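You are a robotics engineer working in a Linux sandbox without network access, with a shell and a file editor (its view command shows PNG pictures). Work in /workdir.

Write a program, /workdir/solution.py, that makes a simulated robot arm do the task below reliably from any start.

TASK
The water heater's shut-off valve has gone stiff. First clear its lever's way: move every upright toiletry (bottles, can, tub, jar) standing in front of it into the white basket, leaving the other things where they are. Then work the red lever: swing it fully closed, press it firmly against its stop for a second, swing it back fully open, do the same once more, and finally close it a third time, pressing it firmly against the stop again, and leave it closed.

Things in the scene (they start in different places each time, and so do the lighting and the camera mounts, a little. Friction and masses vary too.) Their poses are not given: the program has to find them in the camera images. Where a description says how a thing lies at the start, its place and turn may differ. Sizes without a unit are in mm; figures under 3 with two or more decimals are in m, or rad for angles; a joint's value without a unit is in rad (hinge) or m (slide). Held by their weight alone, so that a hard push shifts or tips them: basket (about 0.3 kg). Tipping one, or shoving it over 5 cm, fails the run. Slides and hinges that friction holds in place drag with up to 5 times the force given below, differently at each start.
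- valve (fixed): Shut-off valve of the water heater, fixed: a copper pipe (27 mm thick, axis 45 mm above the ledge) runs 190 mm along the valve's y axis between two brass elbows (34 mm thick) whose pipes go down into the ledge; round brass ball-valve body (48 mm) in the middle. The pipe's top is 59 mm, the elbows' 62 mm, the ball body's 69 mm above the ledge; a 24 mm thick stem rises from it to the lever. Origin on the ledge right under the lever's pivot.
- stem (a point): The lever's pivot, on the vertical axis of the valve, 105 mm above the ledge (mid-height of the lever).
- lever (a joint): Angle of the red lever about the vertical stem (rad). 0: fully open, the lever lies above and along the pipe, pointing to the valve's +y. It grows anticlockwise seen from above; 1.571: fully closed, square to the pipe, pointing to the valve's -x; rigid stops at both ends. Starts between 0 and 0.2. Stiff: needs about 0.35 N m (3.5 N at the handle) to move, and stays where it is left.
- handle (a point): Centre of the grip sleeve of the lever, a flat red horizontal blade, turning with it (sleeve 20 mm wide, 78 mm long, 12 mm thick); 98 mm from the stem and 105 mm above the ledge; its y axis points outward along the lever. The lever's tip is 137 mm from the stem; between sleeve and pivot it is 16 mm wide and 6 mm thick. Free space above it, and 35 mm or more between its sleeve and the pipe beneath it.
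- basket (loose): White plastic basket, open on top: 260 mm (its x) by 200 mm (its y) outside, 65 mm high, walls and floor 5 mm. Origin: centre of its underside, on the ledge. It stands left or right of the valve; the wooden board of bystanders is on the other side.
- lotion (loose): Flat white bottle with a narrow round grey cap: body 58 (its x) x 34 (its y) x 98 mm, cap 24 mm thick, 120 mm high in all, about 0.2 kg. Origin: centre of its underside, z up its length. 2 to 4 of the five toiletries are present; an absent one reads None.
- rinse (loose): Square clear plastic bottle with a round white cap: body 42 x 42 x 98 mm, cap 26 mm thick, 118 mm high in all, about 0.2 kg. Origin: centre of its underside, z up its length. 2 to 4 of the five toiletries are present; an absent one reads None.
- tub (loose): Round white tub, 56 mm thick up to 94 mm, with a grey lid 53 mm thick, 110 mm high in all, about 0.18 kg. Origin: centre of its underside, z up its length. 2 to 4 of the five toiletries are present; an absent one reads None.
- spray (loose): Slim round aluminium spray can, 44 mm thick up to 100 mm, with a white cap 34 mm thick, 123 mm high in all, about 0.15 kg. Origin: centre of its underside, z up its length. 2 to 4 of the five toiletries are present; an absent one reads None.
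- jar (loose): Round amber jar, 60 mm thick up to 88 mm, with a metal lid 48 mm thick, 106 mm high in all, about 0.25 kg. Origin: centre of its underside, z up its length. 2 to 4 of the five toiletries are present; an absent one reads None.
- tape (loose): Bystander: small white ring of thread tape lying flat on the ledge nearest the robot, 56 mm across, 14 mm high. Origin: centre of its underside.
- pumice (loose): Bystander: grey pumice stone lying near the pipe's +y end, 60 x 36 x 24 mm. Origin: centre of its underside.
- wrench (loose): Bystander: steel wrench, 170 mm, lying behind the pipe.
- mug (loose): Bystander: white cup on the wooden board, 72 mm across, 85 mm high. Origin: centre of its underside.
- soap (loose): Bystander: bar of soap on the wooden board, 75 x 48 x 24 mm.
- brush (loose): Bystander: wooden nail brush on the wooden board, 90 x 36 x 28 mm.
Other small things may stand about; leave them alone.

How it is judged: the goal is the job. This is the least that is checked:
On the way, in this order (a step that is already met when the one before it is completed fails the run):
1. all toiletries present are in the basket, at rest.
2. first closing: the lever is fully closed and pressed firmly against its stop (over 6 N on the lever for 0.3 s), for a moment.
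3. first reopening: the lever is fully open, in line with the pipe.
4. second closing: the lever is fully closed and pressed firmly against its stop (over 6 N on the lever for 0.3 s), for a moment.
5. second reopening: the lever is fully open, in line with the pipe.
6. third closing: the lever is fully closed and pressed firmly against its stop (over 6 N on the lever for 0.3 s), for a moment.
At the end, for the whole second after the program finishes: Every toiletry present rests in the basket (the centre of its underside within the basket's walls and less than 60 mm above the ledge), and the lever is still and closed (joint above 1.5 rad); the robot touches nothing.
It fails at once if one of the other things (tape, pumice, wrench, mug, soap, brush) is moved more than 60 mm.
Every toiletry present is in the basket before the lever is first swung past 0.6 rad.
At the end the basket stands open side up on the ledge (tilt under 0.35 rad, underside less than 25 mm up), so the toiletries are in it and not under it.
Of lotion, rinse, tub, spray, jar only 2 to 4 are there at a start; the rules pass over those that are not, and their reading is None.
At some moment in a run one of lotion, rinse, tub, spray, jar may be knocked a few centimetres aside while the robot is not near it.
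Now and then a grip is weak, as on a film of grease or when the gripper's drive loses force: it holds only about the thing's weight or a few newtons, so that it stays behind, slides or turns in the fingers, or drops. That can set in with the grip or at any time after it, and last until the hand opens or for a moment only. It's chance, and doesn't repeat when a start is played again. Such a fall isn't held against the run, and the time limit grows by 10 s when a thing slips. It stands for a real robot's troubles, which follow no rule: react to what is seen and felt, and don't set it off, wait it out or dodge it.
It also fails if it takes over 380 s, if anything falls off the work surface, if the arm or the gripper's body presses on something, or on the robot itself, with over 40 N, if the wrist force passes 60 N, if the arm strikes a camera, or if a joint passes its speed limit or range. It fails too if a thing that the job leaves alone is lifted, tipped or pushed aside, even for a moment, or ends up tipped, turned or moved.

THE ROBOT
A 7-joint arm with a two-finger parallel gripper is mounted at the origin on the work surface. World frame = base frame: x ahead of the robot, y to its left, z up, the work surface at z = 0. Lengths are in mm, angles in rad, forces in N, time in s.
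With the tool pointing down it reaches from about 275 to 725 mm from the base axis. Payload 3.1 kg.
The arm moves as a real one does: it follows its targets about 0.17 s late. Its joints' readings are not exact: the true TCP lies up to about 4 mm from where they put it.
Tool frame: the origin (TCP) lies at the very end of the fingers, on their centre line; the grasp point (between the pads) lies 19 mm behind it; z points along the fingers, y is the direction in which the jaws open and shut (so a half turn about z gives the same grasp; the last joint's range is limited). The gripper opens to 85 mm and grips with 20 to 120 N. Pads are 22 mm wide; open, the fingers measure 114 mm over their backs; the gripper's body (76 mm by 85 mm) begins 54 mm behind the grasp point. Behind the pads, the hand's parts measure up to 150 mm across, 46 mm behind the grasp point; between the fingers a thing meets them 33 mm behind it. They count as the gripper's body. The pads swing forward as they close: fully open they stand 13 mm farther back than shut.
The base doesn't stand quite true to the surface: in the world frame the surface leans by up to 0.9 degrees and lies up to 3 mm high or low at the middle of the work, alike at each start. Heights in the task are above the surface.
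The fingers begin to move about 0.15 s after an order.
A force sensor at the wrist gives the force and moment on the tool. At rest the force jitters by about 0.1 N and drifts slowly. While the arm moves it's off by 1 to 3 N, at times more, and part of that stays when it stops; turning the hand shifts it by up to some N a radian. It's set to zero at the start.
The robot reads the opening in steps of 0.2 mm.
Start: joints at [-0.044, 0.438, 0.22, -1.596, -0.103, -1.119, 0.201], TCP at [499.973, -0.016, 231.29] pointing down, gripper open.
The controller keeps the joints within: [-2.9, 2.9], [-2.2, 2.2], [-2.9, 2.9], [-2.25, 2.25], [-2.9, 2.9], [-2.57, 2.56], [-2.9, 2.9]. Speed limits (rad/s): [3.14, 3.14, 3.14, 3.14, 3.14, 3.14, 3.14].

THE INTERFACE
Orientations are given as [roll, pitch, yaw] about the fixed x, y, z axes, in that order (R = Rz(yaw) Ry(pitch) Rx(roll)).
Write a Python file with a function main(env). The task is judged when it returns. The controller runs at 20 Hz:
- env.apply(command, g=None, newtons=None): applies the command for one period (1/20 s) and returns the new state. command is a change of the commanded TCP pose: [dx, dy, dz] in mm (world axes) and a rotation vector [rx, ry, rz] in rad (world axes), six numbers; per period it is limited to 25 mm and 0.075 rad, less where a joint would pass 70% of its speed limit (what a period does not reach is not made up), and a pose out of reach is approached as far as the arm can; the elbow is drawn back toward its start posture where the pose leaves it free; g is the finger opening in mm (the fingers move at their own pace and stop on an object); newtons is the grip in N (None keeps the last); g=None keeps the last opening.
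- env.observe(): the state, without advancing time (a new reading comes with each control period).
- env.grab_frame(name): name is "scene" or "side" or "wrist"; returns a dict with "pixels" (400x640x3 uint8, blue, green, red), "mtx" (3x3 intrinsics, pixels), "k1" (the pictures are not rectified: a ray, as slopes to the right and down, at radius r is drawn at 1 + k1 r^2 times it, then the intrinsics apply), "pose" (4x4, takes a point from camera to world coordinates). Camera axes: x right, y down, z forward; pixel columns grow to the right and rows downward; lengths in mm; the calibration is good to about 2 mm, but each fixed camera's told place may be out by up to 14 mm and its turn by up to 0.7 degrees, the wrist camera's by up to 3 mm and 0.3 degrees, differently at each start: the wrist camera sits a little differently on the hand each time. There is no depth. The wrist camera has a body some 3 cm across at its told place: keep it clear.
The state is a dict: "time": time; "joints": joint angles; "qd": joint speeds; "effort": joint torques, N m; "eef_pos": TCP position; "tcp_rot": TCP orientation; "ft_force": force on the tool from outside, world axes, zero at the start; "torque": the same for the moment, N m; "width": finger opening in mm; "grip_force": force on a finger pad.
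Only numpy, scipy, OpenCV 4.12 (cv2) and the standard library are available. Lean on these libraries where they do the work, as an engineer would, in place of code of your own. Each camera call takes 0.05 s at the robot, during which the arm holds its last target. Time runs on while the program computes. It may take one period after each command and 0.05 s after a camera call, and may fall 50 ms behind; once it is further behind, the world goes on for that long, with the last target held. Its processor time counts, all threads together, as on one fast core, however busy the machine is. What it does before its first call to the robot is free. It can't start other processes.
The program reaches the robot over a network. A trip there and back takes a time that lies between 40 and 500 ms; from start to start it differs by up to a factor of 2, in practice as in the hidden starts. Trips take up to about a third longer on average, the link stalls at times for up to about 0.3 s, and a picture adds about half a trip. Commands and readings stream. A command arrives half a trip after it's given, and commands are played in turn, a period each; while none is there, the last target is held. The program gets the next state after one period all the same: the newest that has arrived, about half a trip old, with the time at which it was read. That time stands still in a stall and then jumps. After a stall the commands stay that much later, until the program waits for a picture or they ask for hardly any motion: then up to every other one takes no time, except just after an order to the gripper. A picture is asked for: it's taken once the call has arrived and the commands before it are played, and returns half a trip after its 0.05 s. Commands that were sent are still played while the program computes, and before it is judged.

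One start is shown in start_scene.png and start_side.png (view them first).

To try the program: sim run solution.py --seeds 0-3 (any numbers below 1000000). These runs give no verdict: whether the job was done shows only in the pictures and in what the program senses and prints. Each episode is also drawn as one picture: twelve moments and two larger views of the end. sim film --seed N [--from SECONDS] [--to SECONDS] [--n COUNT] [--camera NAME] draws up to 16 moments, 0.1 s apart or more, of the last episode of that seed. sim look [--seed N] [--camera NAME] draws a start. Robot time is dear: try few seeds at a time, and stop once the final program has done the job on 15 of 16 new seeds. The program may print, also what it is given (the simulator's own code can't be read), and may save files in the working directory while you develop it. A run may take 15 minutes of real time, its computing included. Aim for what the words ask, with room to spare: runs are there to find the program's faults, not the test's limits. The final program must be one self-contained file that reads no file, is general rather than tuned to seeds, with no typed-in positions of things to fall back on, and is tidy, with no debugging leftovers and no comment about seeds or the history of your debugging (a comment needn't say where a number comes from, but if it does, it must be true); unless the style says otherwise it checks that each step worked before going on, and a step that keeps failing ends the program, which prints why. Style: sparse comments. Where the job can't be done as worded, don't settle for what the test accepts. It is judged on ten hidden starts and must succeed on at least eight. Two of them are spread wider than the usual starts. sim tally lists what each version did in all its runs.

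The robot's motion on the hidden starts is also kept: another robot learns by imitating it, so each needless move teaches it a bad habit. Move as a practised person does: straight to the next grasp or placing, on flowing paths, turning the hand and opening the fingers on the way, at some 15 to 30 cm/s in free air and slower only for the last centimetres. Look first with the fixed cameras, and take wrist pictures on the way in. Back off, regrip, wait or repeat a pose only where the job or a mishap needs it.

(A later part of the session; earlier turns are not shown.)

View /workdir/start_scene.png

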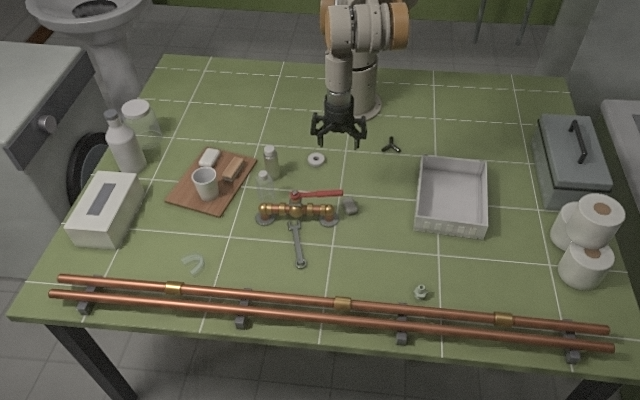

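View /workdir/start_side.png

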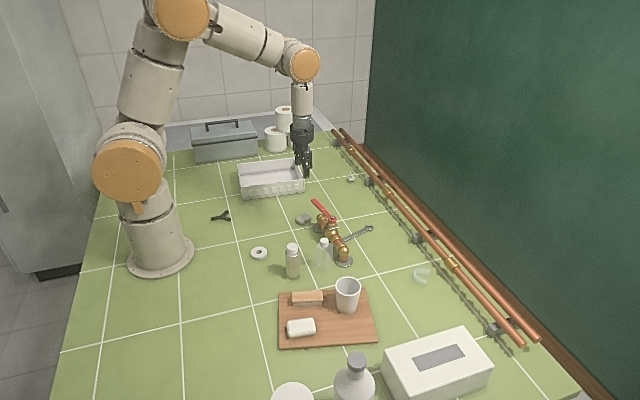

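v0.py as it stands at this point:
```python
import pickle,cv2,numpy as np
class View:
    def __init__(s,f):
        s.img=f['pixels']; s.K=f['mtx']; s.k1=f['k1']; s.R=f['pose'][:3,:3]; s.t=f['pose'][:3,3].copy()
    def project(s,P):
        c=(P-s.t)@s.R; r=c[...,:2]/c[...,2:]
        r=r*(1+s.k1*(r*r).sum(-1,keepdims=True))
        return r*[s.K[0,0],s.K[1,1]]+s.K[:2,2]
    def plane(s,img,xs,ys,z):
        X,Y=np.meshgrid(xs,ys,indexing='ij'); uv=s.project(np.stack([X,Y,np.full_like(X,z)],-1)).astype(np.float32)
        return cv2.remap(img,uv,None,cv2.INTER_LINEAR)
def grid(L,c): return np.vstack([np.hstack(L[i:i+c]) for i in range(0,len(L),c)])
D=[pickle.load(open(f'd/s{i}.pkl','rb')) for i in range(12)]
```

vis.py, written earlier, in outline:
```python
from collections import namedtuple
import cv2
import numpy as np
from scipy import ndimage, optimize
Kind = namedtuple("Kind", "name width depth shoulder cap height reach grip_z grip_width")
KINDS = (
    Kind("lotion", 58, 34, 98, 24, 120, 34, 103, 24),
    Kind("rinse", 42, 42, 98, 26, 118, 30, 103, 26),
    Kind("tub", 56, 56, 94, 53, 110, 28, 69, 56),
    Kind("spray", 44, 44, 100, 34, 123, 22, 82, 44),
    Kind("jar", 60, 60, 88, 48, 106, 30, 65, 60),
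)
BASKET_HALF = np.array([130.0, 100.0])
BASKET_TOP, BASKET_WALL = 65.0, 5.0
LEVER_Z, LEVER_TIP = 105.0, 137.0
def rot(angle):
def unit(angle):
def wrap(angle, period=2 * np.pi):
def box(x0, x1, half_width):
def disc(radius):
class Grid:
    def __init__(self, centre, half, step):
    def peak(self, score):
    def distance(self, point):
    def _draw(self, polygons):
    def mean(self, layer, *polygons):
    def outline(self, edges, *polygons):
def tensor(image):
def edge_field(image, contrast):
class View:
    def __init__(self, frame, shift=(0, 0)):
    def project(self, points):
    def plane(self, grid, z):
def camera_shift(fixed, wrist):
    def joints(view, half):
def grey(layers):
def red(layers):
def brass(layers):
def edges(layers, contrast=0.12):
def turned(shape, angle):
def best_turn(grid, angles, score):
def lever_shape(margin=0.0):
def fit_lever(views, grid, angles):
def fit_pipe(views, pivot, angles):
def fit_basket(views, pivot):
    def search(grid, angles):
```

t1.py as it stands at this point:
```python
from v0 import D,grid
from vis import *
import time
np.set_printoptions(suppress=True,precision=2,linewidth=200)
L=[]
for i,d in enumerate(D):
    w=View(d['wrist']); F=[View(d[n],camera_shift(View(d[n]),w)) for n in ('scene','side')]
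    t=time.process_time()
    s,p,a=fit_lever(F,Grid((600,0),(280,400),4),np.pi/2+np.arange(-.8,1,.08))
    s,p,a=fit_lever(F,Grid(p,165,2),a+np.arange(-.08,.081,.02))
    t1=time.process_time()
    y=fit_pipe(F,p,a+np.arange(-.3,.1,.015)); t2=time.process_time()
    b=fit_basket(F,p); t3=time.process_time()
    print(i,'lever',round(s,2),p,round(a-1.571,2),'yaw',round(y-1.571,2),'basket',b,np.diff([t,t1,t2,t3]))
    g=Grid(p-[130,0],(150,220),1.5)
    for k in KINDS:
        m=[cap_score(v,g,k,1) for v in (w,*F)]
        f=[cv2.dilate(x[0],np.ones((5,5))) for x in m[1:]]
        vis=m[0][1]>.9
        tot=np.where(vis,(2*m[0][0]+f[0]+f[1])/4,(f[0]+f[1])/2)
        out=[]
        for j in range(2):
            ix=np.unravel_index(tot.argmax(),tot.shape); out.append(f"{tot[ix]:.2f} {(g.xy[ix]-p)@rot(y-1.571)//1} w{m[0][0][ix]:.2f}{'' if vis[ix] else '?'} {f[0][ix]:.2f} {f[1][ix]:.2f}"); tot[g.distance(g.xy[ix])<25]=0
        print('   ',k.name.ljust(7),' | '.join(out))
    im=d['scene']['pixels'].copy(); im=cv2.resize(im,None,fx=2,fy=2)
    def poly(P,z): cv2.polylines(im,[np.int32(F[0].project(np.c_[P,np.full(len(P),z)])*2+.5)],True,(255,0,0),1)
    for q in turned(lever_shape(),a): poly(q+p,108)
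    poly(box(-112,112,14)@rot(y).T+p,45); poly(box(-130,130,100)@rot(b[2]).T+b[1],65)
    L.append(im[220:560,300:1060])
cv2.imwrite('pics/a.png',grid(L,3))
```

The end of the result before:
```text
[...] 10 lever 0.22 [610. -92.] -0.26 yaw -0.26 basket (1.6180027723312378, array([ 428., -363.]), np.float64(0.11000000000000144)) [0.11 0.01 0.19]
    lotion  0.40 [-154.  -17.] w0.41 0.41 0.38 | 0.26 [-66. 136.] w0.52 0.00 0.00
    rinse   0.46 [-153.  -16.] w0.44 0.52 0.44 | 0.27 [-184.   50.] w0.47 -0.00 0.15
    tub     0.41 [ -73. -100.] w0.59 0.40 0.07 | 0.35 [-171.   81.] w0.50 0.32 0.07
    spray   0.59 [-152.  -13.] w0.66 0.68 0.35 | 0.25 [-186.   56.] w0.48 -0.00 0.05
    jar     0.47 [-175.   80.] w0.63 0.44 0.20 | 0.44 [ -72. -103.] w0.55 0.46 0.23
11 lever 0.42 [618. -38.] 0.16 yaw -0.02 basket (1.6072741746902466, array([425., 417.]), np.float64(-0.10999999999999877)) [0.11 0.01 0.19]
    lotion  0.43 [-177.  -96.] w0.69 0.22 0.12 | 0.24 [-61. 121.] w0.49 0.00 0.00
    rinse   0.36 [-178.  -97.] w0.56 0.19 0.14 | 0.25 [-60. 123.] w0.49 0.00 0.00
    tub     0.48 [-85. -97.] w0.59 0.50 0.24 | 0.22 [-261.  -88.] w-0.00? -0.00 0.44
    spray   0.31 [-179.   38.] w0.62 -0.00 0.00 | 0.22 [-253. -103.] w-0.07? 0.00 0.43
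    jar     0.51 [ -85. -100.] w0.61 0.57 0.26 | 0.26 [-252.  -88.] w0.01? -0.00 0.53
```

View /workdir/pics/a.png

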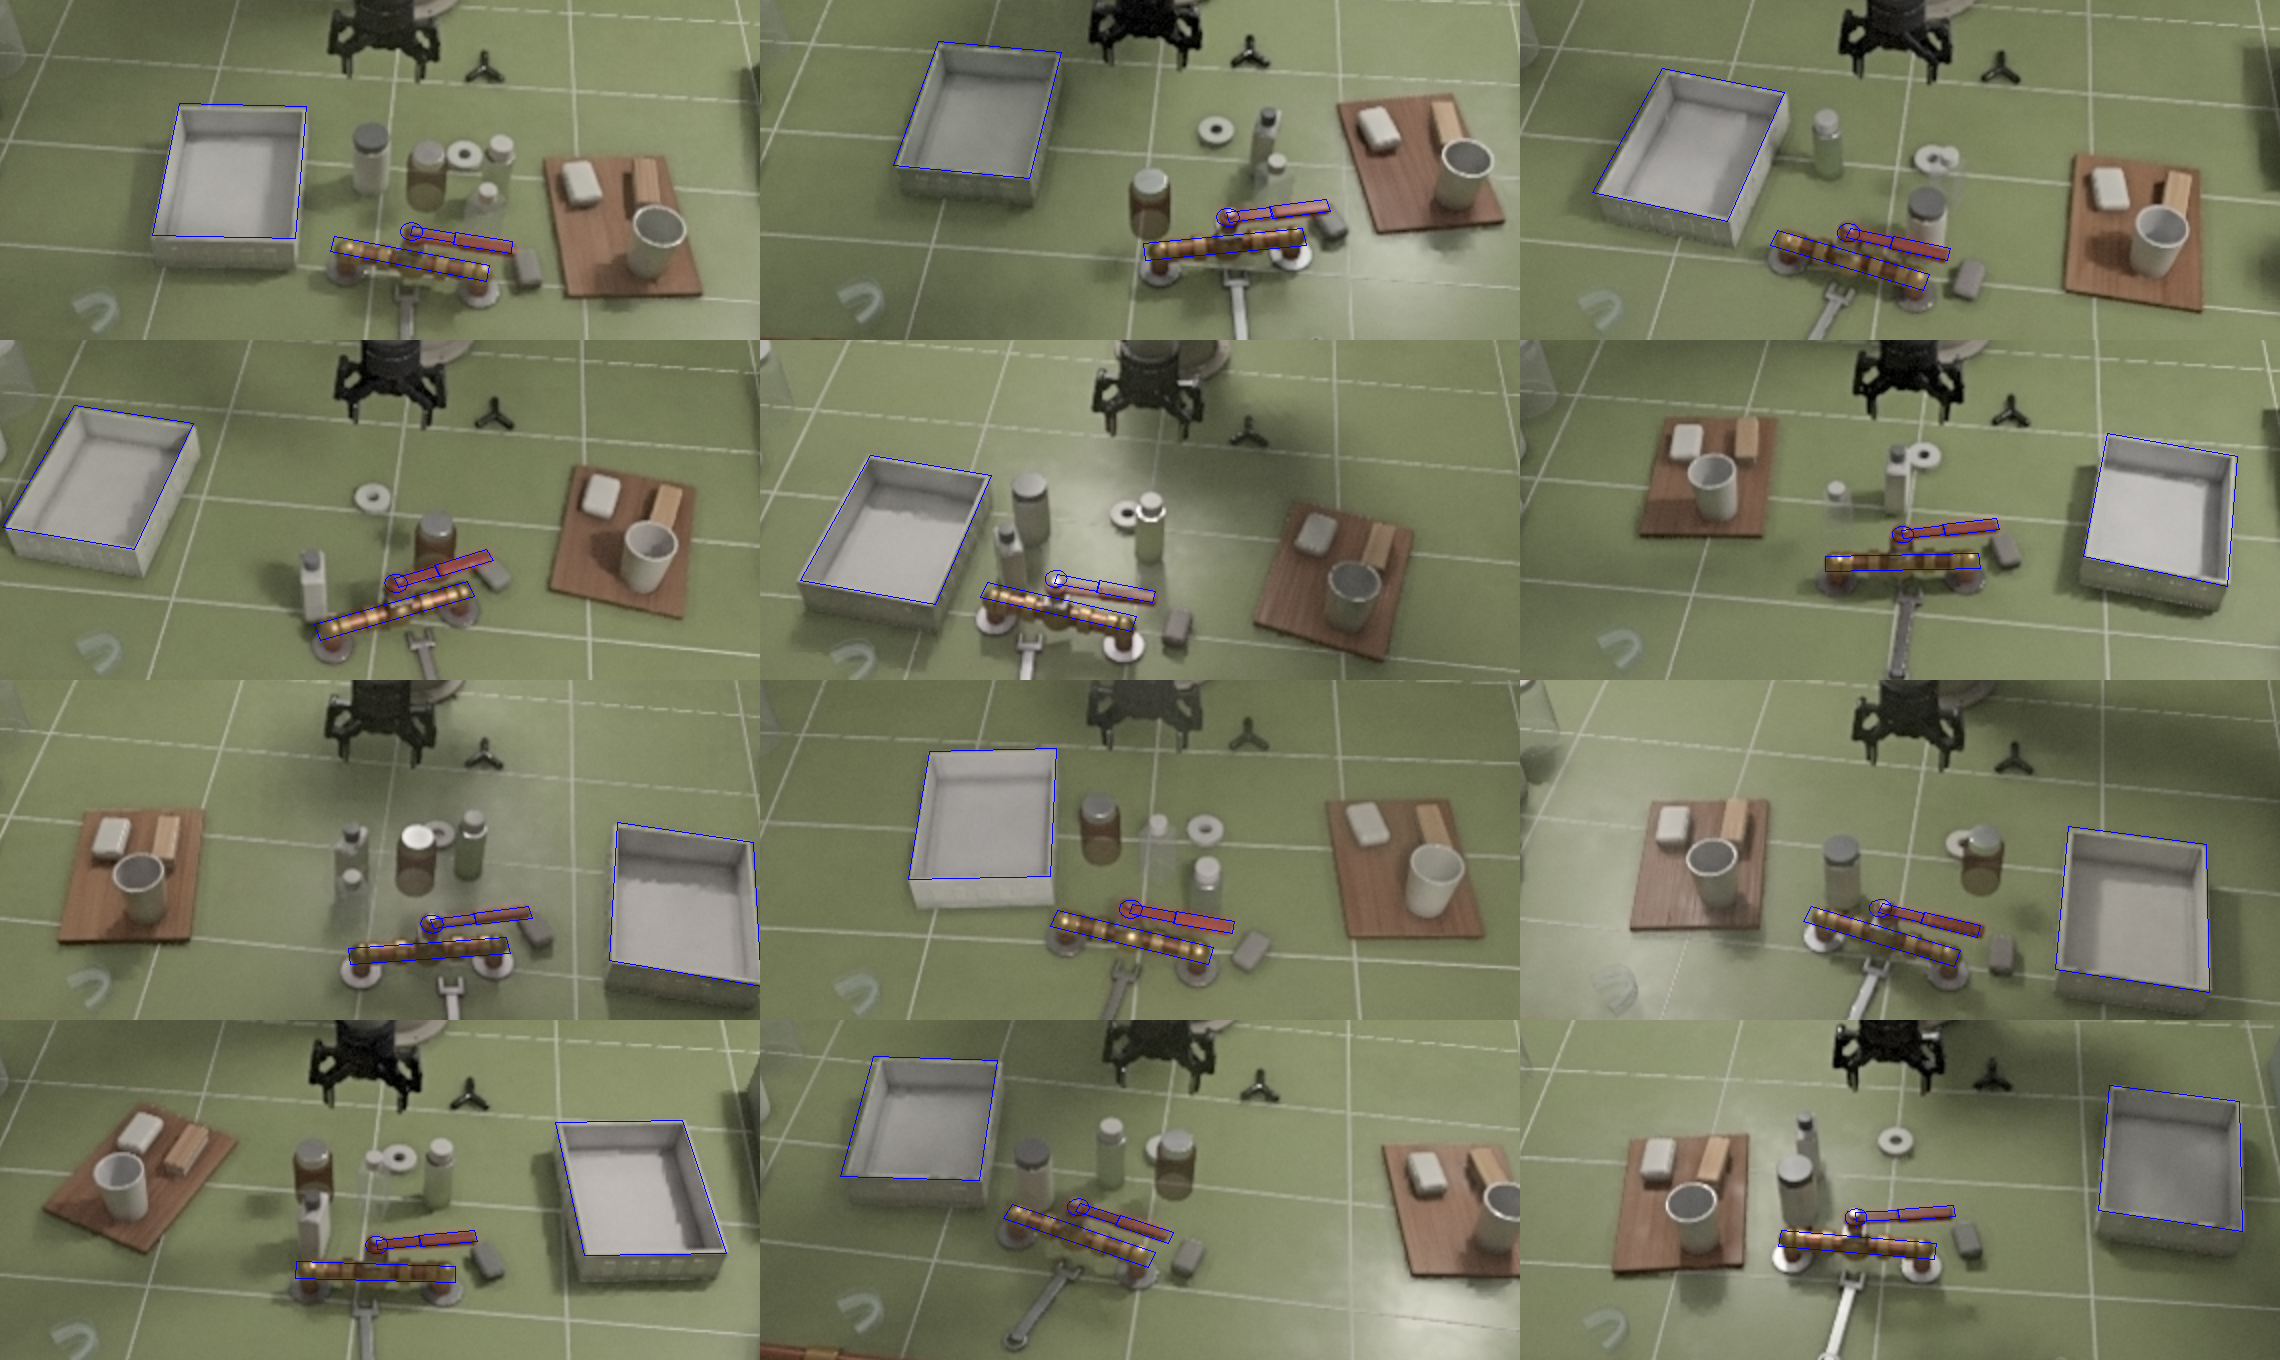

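```bash
cd /workdir; cat > t2.py <<'E'
from v0 import D,grid
from vis import *
import pickle
V={0:(660,52,-.13),1:(642,126,.21),2:(664,-44,-.22),3:(666,30,.45),4:(664,-108,-.15),5:(600,4,.14),6:(662,94,.22),7:(670,-10,-.22),8:(640,-14,-.22),9:(628,26,.07),10:(610,-92,-.26),11:(618,-38,-.02)}
GT={0:dict(rinse=(-97,91),tub=(-165,-92),spray=(-182,95),jar=(-155,-4)),1:dict(rinse=(-85,83),lotion=(-174,89),jar=(-78,-94)),2:dict(rinse=(-176,89),tub=(-90,83),spray=(-179,-96)),3:dict(lotion=(-62,-102),jar=(-84,90)),4:dict(lotion=(-72,-98),tub=(-166,-87),spray=(-172,94)),5:dict(rinse=(-87,-93),lotion=(-162,-2)),6:dict(rinse=(-84,-103),lotion=(-170,-95),jar=(-160,0),spray=(-175,83)),7:dict(rinse=(-158,-3),spray=(-94,83),jar=(-173,-98)),8:dict(tub=(-79,-93),jar=(-177,92)),9:dict(rinse=(-155,-6),spray=(-173,91),jar=(-175,-97),lotion=(-80,-88)),10:dict(tub=(-73,-100),spray=(-152,-13),jar=(-175,80)),11:dict(lotion=(-177,-96),tub=(-85,-97))}
K={k.name:k for k in KINDS}
if __name__=='__main__':
  L=[]
  for i,d in enumerate(D):
    w=View(d['wrist']); F=[View(d[n],camera_shift(View(d[n]),w)) for n in ('scene','side')]
    for nm,q in GT[i].items():
        p=np.array(V[i][:2])+rot(V[i][2])@q; g=Grid(p,45,.5); row=[]
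        for v,n in zip((w,*F),('wrist','scene','side')):
            uv=v.project(np.dstack([g.xy,np.full(g.xy.shape[:2],K[nm].height,np.float32)]))
            im=cv2.remap(d[n]['pixels'],uv,None,cv2.INTER_CUBIC); 
            for a in range(0,360,45): cv2.ellipse(im,(90,90),(K[nm].cap,)*2,0,a,a+10,(0,0,255),1)
            row.append(im)
        im=np.hstack(row); cv2.putText(im,f'{i} {nm}',(3,14),0,.5,(255,255,255)); L.append(im)
  L+= [L[0]*0]*(-len(L)%4)
  cv2.imwrite('pics/a.png',grid(L,4))
E
python3 t2.py
```

View /workdir/pics/a.png

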